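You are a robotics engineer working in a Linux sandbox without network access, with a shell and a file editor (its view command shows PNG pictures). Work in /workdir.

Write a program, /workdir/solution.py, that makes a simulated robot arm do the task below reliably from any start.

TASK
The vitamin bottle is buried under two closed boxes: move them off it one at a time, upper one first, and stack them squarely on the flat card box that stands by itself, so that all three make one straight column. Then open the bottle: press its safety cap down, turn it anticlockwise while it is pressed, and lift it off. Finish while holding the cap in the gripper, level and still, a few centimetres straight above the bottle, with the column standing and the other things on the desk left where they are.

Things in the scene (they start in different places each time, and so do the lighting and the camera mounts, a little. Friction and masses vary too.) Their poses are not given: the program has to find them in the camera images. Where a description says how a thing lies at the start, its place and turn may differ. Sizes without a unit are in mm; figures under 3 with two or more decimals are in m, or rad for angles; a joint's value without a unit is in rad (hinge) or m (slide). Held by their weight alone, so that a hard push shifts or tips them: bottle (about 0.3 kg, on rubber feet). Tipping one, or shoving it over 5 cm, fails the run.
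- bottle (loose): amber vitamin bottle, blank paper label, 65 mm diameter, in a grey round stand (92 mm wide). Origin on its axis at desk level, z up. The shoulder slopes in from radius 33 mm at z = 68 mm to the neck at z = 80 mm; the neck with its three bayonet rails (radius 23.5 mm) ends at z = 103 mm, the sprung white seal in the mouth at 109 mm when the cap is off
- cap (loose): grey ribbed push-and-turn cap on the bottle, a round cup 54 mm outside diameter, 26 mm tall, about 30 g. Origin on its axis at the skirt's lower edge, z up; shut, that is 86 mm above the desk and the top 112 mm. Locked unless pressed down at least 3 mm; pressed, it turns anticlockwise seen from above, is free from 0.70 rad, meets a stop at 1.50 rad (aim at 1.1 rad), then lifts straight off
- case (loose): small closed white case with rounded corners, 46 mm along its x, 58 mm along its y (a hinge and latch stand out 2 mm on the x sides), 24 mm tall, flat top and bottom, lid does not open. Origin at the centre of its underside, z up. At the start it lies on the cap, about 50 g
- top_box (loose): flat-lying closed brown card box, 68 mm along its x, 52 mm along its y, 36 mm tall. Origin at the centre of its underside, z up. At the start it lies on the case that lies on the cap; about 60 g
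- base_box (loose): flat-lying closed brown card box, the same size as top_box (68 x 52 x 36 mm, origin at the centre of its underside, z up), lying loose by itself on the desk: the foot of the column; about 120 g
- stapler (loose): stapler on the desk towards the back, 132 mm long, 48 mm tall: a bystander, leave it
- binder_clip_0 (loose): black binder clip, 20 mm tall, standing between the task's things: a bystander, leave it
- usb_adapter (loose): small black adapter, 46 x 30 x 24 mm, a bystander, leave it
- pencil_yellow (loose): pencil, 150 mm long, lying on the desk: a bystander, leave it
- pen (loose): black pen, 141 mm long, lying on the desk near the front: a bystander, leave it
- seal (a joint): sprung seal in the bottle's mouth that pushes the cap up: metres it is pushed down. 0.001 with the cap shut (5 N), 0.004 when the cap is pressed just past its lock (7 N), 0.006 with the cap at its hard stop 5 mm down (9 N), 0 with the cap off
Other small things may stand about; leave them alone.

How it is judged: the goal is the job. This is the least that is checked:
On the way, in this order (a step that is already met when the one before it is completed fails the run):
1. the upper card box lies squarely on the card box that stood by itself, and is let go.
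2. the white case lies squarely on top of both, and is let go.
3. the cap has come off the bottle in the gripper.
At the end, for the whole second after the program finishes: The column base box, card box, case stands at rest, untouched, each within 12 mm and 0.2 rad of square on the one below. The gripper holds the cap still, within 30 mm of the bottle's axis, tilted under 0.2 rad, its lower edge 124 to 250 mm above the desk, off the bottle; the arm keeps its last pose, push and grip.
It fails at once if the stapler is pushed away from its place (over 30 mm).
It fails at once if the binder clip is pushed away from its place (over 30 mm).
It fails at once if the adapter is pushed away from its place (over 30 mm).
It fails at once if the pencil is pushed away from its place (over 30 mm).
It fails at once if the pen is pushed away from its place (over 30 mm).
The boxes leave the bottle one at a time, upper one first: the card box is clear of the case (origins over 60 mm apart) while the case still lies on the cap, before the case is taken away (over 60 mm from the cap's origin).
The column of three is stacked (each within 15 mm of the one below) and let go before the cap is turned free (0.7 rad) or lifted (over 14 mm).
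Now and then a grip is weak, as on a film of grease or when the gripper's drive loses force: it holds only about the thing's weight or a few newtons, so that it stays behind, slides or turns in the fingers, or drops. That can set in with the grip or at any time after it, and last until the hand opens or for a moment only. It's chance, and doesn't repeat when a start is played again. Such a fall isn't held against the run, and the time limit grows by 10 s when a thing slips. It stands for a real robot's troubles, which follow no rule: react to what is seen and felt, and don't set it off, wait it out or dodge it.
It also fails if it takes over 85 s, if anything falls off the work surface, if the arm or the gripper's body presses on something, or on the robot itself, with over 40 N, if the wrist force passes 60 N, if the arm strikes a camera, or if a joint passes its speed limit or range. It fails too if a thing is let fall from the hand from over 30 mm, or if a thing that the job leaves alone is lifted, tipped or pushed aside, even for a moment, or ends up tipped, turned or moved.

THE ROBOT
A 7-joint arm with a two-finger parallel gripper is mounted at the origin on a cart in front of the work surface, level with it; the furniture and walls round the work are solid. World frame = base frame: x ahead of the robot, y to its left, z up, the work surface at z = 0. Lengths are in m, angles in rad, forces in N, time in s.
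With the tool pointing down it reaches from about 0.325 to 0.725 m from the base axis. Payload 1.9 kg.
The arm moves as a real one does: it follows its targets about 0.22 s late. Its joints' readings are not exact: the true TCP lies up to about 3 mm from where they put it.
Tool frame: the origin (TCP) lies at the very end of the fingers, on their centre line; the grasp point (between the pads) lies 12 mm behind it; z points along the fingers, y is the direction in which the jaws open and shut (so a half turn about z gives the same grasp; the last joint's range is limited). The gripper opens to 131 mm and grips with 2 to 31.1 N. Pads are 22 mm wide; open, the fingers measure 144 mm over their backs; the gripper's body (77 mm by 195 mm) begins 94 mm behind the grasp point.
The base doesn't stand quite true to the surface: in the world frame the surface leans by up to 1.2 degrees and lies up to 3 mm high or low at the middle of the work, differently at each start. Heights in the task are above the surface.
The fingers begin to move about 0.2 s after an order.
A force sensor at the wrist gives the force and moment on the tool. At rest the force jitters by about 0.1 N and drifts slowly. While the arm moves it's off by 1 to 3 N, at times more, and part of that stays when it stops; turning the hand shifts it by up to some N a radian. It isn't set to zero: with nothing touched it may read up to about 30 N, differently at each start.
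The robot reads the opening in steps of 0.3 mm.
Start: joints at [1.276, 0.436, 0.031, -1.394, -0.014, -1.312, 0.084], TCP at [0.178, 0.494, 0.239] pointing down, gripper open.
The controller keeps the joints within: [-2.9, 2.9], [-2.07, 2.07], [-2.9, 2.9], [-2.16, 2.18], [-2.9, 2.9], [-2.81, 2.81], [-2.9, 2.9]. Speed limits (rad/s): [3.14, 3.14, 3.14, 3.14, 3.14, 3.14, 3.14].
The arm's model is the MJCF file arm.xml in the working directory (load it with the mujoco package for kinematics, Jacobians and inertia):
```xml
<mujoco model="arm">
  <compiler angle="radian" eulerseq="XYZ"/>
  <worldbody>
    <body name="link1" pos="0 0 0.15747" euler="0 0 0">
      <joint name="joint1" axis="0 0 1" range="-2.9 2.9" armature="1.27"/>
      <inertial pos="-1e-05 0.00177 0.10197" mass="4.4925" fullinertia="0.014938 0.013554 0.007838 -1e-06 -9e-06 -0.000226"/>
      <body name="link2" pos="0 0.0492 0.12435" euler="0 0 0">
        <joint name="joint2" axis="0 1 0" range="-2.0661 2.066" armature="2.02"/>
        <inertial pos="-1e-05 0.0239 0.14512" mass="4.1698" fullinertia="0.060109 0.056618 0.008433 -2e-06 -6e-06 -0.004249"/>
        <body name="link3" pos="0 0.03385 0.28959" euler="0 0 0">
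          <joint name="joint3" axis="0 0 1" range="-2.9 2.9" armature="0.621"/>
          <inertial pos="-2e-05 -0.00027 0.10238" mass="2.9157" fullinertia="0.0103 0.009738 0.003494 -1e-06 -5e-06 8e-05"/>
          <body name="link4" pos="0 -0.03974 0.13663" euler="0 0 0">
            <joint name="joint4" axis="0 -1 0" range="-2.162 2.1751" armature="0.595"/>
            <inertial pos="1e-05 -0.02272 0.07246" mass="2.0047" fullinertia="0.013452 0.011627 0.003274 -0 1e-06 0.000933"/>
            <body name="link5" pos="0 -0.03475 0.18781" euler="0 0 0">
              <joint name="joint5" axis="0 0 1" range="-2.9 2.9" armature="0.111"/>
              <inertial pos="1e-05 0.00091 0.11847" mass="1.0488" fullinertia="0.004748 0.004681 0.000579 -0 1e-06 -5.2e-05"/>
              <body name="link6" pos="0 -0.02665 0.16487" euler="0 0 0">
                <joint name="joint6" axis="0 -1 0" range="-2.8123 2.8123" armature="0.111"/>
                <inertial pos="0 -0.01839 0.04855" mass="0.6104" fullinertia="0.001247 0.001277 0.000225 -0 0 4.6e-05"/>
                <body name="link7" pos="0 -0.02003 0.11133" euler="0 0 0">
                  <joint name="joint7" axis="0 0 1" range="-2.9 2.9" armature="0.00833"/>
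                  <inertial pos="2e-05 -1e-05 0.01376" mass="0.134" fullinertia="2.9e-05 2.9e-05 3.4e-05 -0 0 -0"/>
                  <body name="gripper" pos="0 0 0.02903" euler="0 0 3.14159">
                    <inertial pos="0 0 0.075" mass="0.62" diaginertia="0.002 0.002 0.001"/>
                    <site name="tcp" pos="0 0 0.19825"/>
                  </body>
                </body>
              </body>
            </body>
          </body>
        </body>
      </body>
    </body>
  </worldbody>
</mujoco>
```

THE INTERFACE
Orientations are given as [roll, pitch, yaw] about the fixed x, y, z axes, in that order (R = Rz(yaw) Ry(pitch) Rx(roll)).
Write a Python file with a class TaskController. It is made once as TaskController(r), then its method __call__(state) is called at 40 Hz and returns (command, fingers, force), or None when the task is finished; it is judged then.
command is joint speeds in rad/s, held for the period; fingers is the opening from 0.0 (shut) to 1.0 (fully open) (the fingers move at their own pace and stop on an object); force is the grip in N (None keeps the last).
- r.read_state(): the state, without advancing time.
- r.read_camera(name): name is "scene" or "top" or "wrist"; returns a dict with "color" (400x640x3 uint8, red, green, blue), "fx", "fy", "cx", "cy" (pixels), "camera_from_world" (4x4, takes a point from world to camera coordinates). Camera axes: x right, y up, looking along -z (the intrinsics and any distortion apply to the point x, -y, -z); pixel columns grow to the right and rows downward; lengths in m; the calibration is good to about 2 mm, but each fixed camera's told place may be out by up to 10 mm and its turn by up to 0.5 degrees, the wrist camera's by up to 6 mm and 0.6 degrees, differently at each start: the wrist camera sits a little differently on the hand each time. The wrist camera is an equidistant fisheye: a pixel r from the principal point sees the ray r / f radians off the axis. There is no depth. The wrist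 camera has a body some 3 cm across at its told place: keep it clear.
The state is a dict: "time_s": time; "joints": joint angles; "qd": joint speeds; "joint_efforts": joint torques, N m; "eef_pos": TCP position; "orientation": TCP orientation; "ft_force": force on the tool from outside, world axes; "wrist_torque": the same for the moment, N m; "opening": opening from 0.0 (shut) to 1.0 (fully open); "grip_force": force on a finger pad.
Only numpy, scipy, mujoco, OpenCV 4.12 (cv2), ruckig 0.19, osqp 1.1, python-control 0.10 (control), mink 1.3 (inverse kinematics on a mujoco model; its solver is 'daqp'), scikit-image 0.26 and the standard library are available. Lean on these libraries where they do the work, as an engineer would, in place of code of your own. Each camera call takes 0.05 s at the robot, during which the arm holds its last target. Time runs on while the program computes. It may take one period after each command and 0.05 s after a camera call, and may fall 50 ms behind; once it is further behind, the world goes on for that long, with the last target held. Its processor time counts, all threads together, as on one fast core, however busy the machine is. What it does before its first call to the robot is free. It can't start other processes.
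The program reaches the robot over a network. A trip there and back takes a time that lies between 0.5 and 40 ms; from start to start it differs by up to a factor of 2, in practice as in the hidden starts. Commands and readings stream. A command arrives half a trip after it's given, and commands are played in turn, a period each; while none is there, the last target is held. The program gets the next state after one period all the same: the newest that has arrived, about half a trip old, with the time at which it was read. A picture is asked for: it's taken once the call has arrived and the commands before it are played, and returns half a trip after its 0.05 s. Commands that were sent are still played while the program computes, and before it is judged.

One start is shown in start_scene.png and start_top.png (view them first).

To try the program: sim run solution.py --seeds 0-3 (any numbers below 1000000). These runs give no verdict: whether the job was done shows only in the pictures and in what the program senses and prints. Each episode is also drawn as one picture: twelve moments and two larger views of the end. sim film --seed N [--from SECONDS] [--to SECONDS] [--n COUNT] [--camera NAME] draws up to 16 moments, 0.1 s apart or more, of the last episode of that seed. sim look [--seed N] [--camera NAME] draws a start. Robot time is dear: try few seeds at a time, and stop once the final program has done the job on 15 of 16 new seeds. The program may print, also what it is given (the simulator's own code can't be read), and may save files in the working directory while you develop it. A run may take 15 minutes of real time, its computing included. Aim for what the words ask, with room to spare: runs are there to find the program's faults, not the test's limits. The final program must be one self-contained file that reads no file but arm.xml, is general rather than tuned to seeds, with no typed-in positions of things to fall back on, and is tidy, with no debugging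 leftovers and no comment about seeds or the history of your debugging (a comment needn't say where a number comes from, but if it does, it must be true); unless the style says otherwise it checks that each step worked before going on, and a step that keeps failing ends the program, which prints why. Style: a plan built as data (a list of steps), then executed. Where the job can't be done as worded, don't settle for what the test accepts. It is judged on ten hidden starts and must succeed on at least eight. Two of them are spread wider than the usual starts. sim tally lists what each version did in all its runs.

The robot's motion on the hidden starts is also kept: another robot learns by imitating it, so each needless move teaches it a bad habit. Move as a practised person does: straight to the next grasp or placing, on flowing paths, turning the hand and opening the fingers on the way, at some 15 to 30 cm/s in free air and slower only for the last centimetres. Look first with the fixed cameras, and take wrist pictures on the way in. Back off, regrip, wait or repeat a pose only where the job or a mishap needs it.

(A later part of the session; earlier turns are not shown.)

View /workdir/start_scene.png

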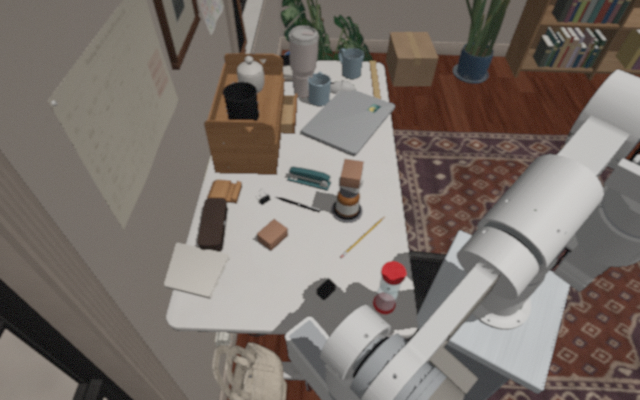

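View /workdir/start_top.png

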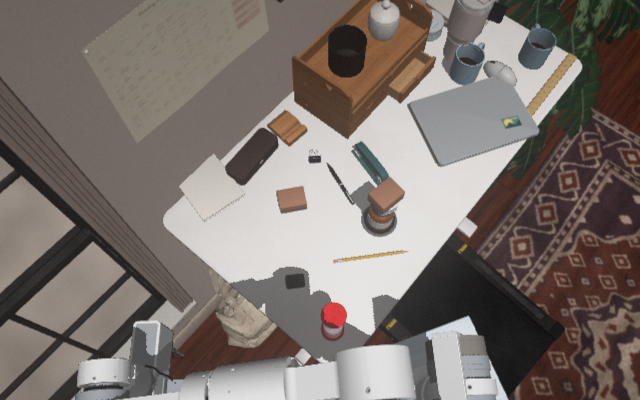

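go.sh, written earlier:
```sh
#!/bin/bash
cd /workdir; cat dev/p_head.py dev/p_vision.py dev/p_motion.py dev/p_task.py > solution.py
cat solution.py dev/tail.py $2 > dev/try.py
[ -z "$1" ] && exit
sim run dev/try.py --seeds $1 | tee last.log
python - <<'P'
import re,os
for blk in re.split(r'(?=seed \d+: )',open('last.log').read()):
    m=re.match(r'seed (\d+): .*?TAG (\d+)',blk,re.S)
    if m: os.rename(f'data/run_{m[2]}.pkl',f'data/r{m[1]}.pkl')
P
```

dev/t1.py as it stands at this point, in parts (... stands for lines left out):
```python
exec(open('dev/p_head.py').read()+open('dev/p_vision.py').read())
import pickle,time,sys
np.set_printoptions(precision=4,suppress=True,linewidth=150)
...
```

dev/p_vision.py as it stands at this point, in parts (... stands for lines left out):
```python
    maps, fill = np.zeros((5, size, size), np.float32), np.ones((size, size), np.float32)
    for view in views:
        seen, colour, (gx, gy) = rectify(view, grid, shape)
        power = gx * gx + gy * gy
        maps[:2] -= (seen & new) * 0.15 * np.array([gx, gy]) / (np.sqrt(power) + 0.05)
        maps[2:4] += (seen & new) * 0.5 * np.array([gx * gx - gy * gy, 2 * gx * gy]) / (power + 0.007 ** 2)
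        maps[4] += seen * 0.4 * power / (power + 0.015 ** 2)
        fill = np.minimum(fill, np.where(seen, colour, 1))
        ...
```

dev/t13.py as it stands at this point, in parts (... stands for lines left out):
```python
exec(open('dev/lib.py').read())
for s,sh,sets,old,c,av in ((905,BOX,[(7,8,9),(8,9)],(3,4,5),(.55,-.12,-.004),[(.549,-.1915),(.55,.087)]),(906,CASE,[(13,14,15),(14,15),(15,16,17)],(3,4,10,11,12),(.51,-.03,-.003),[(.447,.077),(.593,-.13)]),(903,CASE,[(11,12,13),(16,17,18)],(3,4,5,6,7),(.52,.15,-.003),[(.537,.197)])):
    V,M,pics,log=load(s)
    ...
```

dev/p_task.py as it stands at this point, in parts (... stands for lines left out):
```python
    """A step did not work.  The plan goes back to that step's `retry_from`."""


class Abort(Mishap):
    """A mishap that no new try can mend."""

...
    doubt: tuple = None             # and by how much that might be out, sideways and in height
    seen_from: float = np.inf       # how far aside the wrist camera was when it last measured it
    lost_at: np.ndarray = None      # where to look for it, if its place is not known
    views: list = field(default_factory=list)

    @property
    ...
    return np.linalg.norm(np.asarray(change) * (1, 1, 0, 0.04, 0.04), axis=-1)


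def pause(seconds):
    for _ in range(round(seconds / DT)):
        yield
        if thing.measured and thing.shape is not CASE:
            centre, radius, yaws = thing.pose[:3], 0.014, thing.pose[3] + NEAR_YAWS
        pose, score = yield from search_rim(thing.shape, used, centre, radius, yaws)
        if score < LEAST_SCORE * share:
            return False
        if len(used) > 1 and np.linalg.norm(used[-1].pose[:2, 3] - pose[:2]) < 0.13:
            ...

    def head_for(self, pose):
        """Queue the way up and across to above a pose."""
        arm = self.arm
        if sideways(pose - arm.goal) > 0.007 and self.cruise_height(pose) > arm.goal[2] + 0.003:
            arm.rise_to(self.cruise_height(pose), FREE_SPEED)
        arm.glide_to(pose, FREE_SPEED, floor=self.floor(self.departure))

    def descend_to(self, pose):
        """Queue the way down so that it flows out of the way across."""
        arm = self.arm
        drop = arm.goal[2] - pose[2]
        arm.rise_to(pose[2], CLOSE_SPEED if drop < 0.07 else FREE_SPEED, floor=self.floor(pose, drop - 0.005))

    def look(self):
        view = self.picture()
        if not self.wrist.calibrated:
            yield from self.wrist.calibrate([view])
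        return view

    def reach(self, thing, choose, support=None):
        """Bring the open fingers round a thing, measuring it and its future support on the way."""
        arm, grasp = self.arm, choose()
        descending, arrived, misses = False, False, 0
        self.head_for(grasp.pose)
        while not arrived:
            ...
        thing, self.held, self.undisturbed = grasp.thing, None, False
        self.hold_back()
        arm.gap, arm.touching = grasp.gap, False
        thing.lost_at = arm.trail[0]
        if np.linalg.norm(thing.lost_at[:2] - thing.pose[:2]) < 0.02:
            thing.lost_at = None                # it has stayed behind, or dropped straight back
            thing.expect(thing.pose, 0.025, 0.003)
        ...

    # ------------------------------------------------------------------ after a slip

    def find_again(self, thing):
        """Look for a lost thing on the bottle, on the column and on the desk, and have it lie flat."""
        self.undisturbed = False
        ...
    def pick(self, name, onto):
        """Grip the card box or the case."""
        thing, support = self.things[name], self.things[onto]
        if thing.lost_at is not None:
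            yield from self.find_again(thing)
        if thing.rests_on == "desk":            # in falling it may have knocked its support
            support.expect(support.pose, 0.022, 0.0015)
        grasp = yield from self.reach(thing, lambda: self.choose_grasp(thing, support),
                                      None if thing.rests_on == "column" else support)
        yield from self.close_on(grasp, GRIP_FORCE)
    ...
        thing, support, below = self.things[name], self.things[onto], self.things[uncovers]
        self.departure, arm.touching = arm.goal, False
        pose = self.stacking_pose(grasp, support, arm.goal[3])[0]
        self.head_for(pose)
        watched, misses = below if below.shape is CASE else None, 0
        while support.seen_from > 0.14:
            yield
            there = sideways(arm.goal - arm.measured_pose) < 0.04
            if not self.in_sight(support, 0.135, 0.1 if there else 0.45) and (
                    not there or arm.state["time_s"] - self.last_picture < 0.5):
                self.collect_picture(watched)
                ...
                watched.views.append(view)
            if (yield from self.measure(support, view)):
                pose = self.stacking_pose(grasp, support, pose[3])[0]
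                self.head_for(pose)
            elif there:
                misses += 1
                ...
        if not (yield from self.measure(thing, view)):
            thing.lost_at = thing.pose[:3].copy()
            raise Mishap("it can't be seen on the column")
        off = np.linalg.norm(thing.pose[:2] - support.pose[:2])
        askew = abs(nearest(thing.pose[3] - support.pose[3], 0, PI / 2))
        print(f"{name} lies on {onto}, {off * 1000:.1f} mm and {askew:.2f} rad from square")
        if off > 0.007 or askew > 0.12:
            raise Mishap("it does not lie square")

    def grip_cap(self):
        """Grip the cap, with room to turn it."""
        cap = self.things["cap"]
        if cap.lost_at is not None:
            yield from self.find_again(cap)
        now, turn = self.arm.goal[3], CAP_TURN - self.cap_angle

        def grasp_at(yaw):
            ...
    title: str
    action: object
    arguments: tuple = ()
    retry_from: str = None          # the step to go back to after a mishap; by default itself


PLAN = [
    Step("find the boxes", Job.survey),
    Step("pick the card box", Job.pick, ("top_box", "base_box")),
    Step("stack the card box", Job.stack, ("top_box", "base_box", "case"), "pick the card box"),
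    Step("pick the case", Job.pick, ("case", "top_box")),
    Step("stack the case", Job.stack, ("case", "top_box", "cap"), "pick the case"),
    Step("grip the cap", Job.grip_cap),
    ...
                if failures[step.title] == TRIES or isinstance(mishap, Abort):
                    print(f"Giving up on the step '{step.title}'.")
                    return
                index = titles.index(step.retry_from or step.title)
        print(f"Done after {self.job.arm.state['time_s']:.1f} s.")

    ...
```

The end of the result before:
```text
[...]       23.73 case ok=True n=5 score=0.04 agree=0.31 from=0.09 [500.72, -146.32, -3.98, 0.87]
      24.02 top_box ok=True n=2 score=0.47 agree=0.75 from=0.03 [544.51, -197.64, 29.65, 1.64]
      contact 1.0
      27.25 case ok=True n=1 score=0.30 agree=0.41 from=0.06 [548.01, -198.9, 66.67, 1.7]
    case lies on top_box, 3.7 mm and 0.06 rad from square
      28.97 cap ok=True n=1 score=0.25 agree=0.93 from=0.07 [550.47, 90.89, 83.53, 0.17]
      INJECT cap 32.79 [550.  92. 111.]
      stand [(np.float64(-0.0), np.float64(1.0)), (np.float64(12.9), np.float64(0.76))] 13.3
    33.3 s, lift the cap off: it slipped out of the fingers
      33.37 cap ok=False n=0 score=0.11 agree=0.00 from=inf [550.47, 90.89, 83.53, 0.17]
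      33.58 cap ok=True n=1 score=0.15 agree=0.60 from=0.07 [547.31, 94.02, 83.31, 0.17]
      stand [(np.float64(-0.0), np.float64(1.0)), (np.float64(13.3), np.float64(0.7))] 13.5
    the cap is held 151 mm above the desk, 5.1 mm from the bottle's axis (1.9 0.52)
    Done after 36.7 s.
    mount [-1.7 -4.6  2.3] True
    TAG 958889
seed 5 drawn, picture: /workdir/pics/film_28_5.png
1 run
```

```bash
cd /workdir; cp data/r5.pkl data/r907.pkl; python - <<'E'
import pickle
log,pics,*_=pickle.load(open('data/r907.pkl','rb')); print([(i,p['tag']) for i,p in enumerate(pics)])
s=open('dev/p_vision.py').read()
s=s.replace("(seen & new) * 0.15 * np","(seen & new) * (POL if before else 0.15) * np")
open('/tmp/v.py','w').write(s)
E
cat > dev/t13.py <<'E'
exec(open('dev/lib.py').read()); exec(open('/tmp/v.py').read())
for s,sh,sets,old,c,av in ((907,CASE,[(16,17),(16,17,18,19)],(3,4,5,6),(.55,-.09,-.004),[(.549,-.1915),(.55,.087)]),(906,CASE,[(14,15),(15,16,17)],(3,4),(.51,-.03,-.003),[(.447,.077),(.593,-.13)]),(903,CASE,[(12,13),(17,18)],(3,4,5,6,7),(.52,.15,-.003),[(.537,.197)])):
    V,M,pics,log=load(s)
    for I in sets:
      for POL in (.15,.5):
        o=search_widely([sh]+sh.on_its_sides(),[V[i] for i in I],np.array(c),.13,np.array(av),[V[i] for i in old])
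        print(s,I,POL,[(shape.height,(p[:2]*1e3).round().tolist(),round(sc,2)) for sc,p,shape in sorted(o,key=lambda x:-x[0])[:4]])
E
OMP_NUM_THREADS=1 python dev/t13.py | sed 's/np.float64//g'; N=30 python dev/show.py 5
```

View /workdir/m.png

```text
[(0, '0.0'), (1, '0.0'), (2, '0.0'), (3, '1.6'), (4, '2.6'), (5, '4.6'), (6, '5.0'), (7, '6.0'), (8, '7.1'), (9, '8.1'), (10, '9.1'), (11, '12.6'), (12, '14.2'), (13, '17.7'), (14, '18.9'), (15, '20.7'), (16, '22.0'), (17, '23.0'), (18, '23.7'), (19, '27.2'), (20, '29.0'), (21, '32.6'), (22, '33.4'), (23, '33.6'), (24, '35.6'), (25, '36.6')]
907 (16, 17) 0.15 [(0.0575, [600.0, -189.0], (0.26)), (0.0455, [598.0, -194.0], (0.24)), (0.024, [606.0, -196.0], (0.23)), (0.0575, [507.0, -150.0], (0.16))]
907 (16, 17) 0.5 [(0.0575, [600.0, -189.0], (0.37)), (0.0455, [598.0, -194.0], (0.34)), (0.024, [606.0, -196.0], (0.32)), (0.024, [502.0, -146.0], (0.25))]
907 (16, 17, 18, 19) 0.15 [(0.024, [501.0, -146.0], (0.12)), (0.0575, [572.0, -34.0], (0.11)), (0.0575, [507.0, -150.0], (0.1)), (0.0455, [570.0, -24.0], (0.08))]
907 (16, 17, 18, 19) 0.5 [(0.0455, [594.0, -195.0], (0.3)), (0.024, [604.0, -195.0], (0.28)), (0.0575, [598.0, -190.0], (0.28)), (0.024, [501.0, -146.0], (0.21))]
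906 (14, 15) 0.15 [(0.024, [483.0, -78.0], (0.27)), (0.0575, [447.0, -111.0], (0.17)), (0.024, [446.0, -108.0], (0.16)), (0.0455, [444.0, -108.0], (0.14))]
906 (14, 15) 0.5 [(0.024, [483.0, -78.0], (0.36)), (0.024, [443.0, -110.0], (0.24)), (0.0455, [448.0, -125.0], (0.24)), (0.0575, [448.0, -111.0], (0.24))]
906 (15, 16, 17) 0.15 [(0.024, [484.0, -79.0], (0.25)), (0.0455, [432.0, -24.0], (0.14)), (0.024, [426.0, -35.0], (0.1)), (0.0575, [487.0, -86.0], (0.09))]
906 (15, 16, 17) 0.5 [(0.024, [484.0, -80.0], (0.37)), (0.0455, [431.0, -23.0], (0.22)), (0.024, [424.0, -34.0], (0.17)), (0.0455, [481.0, -84.0], (0.15))]
903 (12, 13) 0.15 [(0.0575, [535.0, 106.0], (0.16)), (0.0455, [535.0, 117.0], (0.15)), (0.024, [547.0, 115.0], (0.14)), (0.024, [500.0, 126.0], (0.13))]
903 (12, 13) 0.5 [(0.0455, [534.0, 94.0], (0.26)), (0.0575, [535.0, 105.0], (0.2)), (0.024, [544.0, 107.0], (0.19)), (0.024, [420.0, 196.0], (0.17))]
903 (17, 18) 0.15 [(0.0455, [554.0, 112.0], (0.17)), (0.0455, [502.0, 69.0], (0.14)), (0.024, [500.0, 70.0], (0.13)), (0.0575, [503.0, 74.0], (0.13))]
903 (17, 18) 0.5 [(0.0455, [554.0, 112.0], (0.29)), (0.0455, [499.0, 67.0], (0.24)), (0.0575, [503.0, 73.0], (0.22)), (0.024, [501.0, 70.0], (0.21))]
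```

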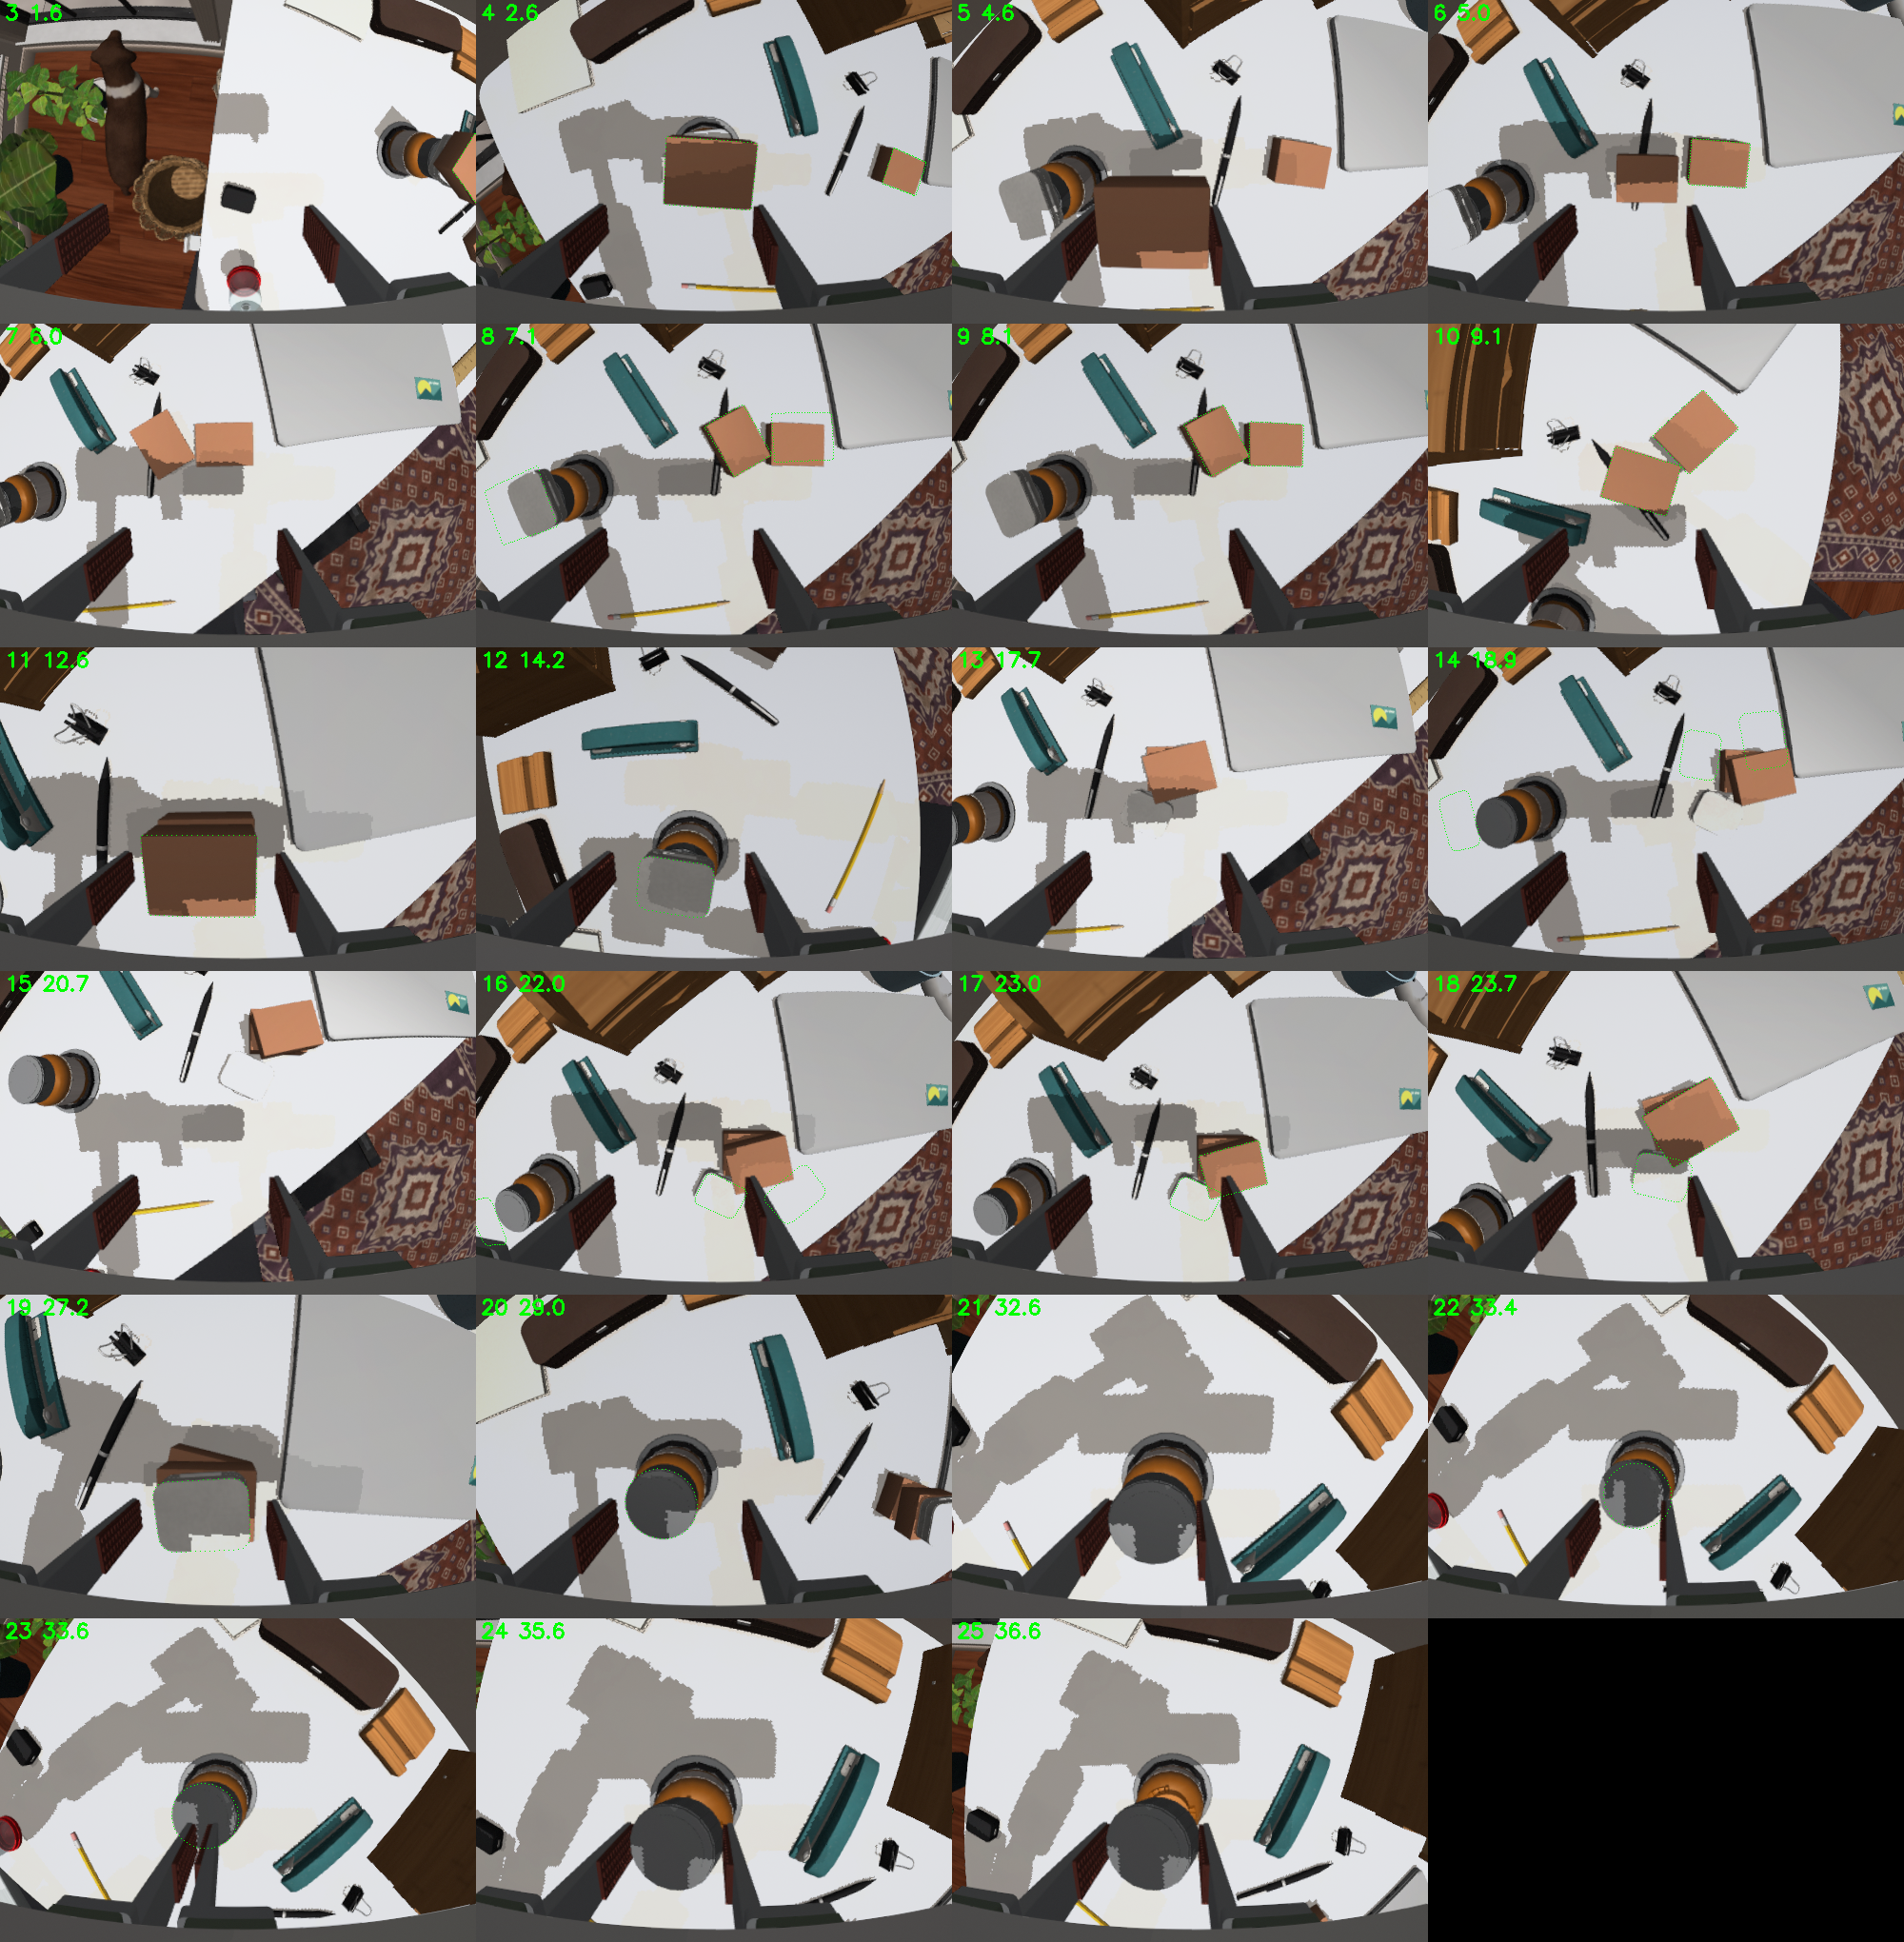

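```bash
cd /workdir; python - <<'E'
s=open('dev/p_vision.py').read()
s=s.replace('''        power = gx * gx + gy * gy
        maps[:2] -= (seen & new) * 0.15''','''        power, counts = gx * gx + gy * gy, seen & new
        if before and shape.colour is white_colour:     # on the desk, other things' edges abound
            counts &= cv2.erode(np.uint8(colour > 0), np.ones((5, 5))) > 0
        maps[:2] -= counts * 0.15''').replace("maps[2:4] += (seen & new) *","maps[2:4] += counts *")
open('dev/p_vision.py','w').write(s); open('/tmp/v.py','w').write(s)

s=open('dev/p_task.py').read()
s=s.replace('''class Abort(Mishap):''','''class Knocked(Mishap):
    """What was stacked before has been knocked askew.  The plan goes back to `rebuild_from`."""


class Abort(Mishap):''')
s=s.replace('''    retry_from: str = None          # the step to go back to after a mishap; by default itself
''','''    retry_from: str = None          # the step to go back to after a mishap; by default itself
    rebuild_from: str = None
''')
s=s.replace('''Job.pick, ("case", "top_box")),''','''Job.pick, ("case", "top_box"), rebuild_from="pick the card box"),''')
s=s.replace('''                index = titles.index(step.retry_from or step.title)''','''                back_to = step.rebuild_from if isinstance(mishap, Knocked) else step.retry_from
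                index = titles.index(back_to or step.title)''')
s=s.replace('''        if thing.rests_on == "desk":            # in falling it may have knocked its support
            support.expect(support.pose, 0.022, 0.0015)
''','''        if thing.rests_on != "bottle":          # after a mishap its support may have moved too
            support.expect(support.pose, 0.022, 0.0015)
        if thing.rests_on == "desk" and support.rests_on == "column":
            view = max(thing.views, key=lambda view: view.sees(support.rim()).mean(), default=None)
            if view and (yield from self.measure(support, view)) and not is_square(support, self.things["base_box"]):
                raise Knocked(f"the {onto} has been knocked askew")
''')
s=s.replace('''        off = np.linalg.norm(thing.pose[:2] - support.pose[:2])
        askew = abs(nearest(thing.pose[3] - support.pose[3], 0, PI / 2))
        print(f"{name} lies on {onto}, {off * 1000:.1f} mm and {askew:.2f} rad from square")
        if off > 0.007 or askew > 0.12:
''','''        off, askew = misfit(thing, support)
        print(f"the {name} lies on the {onto}, {off * 1000:.1f} mm and {askew:.2f} rad from square")
        if not is_square(thing, support):
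''')
s=s.replace('''def pause(seconds):''','''def misfit(upper, lower):
    """By what distance and angle one thing is off lying square on another."""
    change = upper.pose - lower.pose
    return np.linalg.norm(change[:2]), abs(nearest(change[3], 0, PI / 2))


def is_square(upper, lower):
    off, askew = misfit(upper, lower)
    return off < 0.0075 and askew < 0.13


def pause(seconds):''')
s=s.replace('''        arm, grasp = self.arm, choose()
''','''        arm = self.arm
        while arm.opening < min(arm.gap - 0.006, thing.shape.width + 0.01) and arm.state["grip_force"] < 1 or 0:
            yield
        grasp = choose()
''') if 0 else s
s=s.replace('''        if thing.lost_at is not None:
            yield from self.find_again(thing)
        if thing.rests_on != "bottle"''','''        yield from self.recover(thing)
        if thing.rests_on != "bottle"''')
s=s.replace('''        if cap.lost_at is not None:
            yield from self.find_again(cap)
''','''        yield from self.recover(cap)
''')
s=s.replace('''    def find_again(self, thing):''','''    def recover(self, thing):
        """Before a new grip: if a thing has slipped, let the fingers reopen, and find it if need be."""
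        if thing.slipped:
            yield from pause(0.3)
            yield from self.fingers_open()
            thing.slipped = False
        if thing.lost_at is not None:
            yield from self.find_again(thing)

    def find_again(self, thing):''')
s=s.replace('''        arm = self.arm
        self.held, arm.gap = None, grasp.gap
        for _ in range(round(1.0 / DT)):
            if arm.opening > arm.gap - 0.006:
                break
            yield
        arm.touching, self.departure = False, arm.goal
''','''        self.held, self.arm.gap = None, grasp.gap
        yield from self.fingers_open()
        self.arm.touching, self.departure = False, self.arm.goal

    def fingers_open(self):
        for _ in range(round(1.0 / DT)):
            if self.arm.opening > self.arm.gap - 0.004:
                break
            yield
''')
s=s.replace("        thing.lost_at = arm.trail[0]\n","        thing.slipped, thing.lost_at = True, arm.trail[0]\n")
s=s.replace("    views: list = field","    slipped: bool = False\n    views: list = field")
s=s.replace('''        self.head_for(pose)
        watched, misses''','''        if not support.measured:                # high enough to see its edge past the load
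            arm.rise_to(max(arm.goal[2], support.top + 0.12), FREE_SPEED)
        self.head_for(pose)
        watched, misses''')
s=s.replace("there = sideways(arm.goal - arm.measured_pose) < 0.04","there = sideways(arm.goal - arm.measured_pose) < 0.04 and arm.goal[2] - arm.position[2] < 0.015")
s=s.replace("if not self.in_sight(support, 0.135, 0.1 if there else 0.45) and (","if not self.in_sight(support, 0.135, 0.1 if there else 0.45) and (")
s=s.replace("if score < LEAST_SCORE * share:","if score < LEAST_SCORE * max(share, 0.25):")
open('dev/p_task.py','w').write(s)
E
dev/go.sh; sed -i 's/(907,CASE,\[(16,17),(16,17,18,19)\]/(907,CASE,[(13,14),(13,14,15,16)]/; s/for POL in (.15,.5)/for POL in (0,)/' dev/t13.py; OMP_NUM_THREADS=1 python dev/t13.py | sed 's/np.float64//g'
```

```text
907 (13, 14) 0 [(0.0575, [494.0, -64.0], (0.13)), (0.0575, [509.0, 31.0], (0.12)), (0.024, [489.0, -63.0], (0.09)), (0.024, [544.0, -18.0], (0.09))]
907 (13, 14, 15, 16) 0 [(0.024, [500.0, -146.0], (0.19)), (0.0575, [496.0, -140.0], (0.08)), (0.0455, [494.0, -78.0], (0.08)), (0.0455, [495.0, -142.0], (0.08))]
906 (14, 15) 0 [(0.024, [483.0, -79.0], (0.27)), (0.0575, [447.0, -111.0], (0.17)), (0.024, [446.0, -108.0], (0.16)), (0.0455, [444.0, -108.0], (0.14))]
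906 (15, 16, 17) 0 [(0.024, [484.0, -79.0], (0.24)), (0.0455, [442.0, -29.0], (0.15)), (0.0575, [487.0, -86.0], (0.09)), (0.024, [516.0, 25.0], (0.09))]
903 (12, 13) 0 [(0.0575, [535.0, 106.0], (0.16)), (0.0455, [534.0, 116.0], (0.14)), (0.024, [496.0, 92.0], (0.13)), (0.024, [546.0, 114.0], (0.13))]
903 (17, 18) 0 [(0.024, [536.0, 92.0], (0.11)), (0.0455, [501.0, 69.0], (0.1)), (0.0575, [504.0, 75.0], (0.1)), (0.024, [500.0, 71.0], (0.1))]
```

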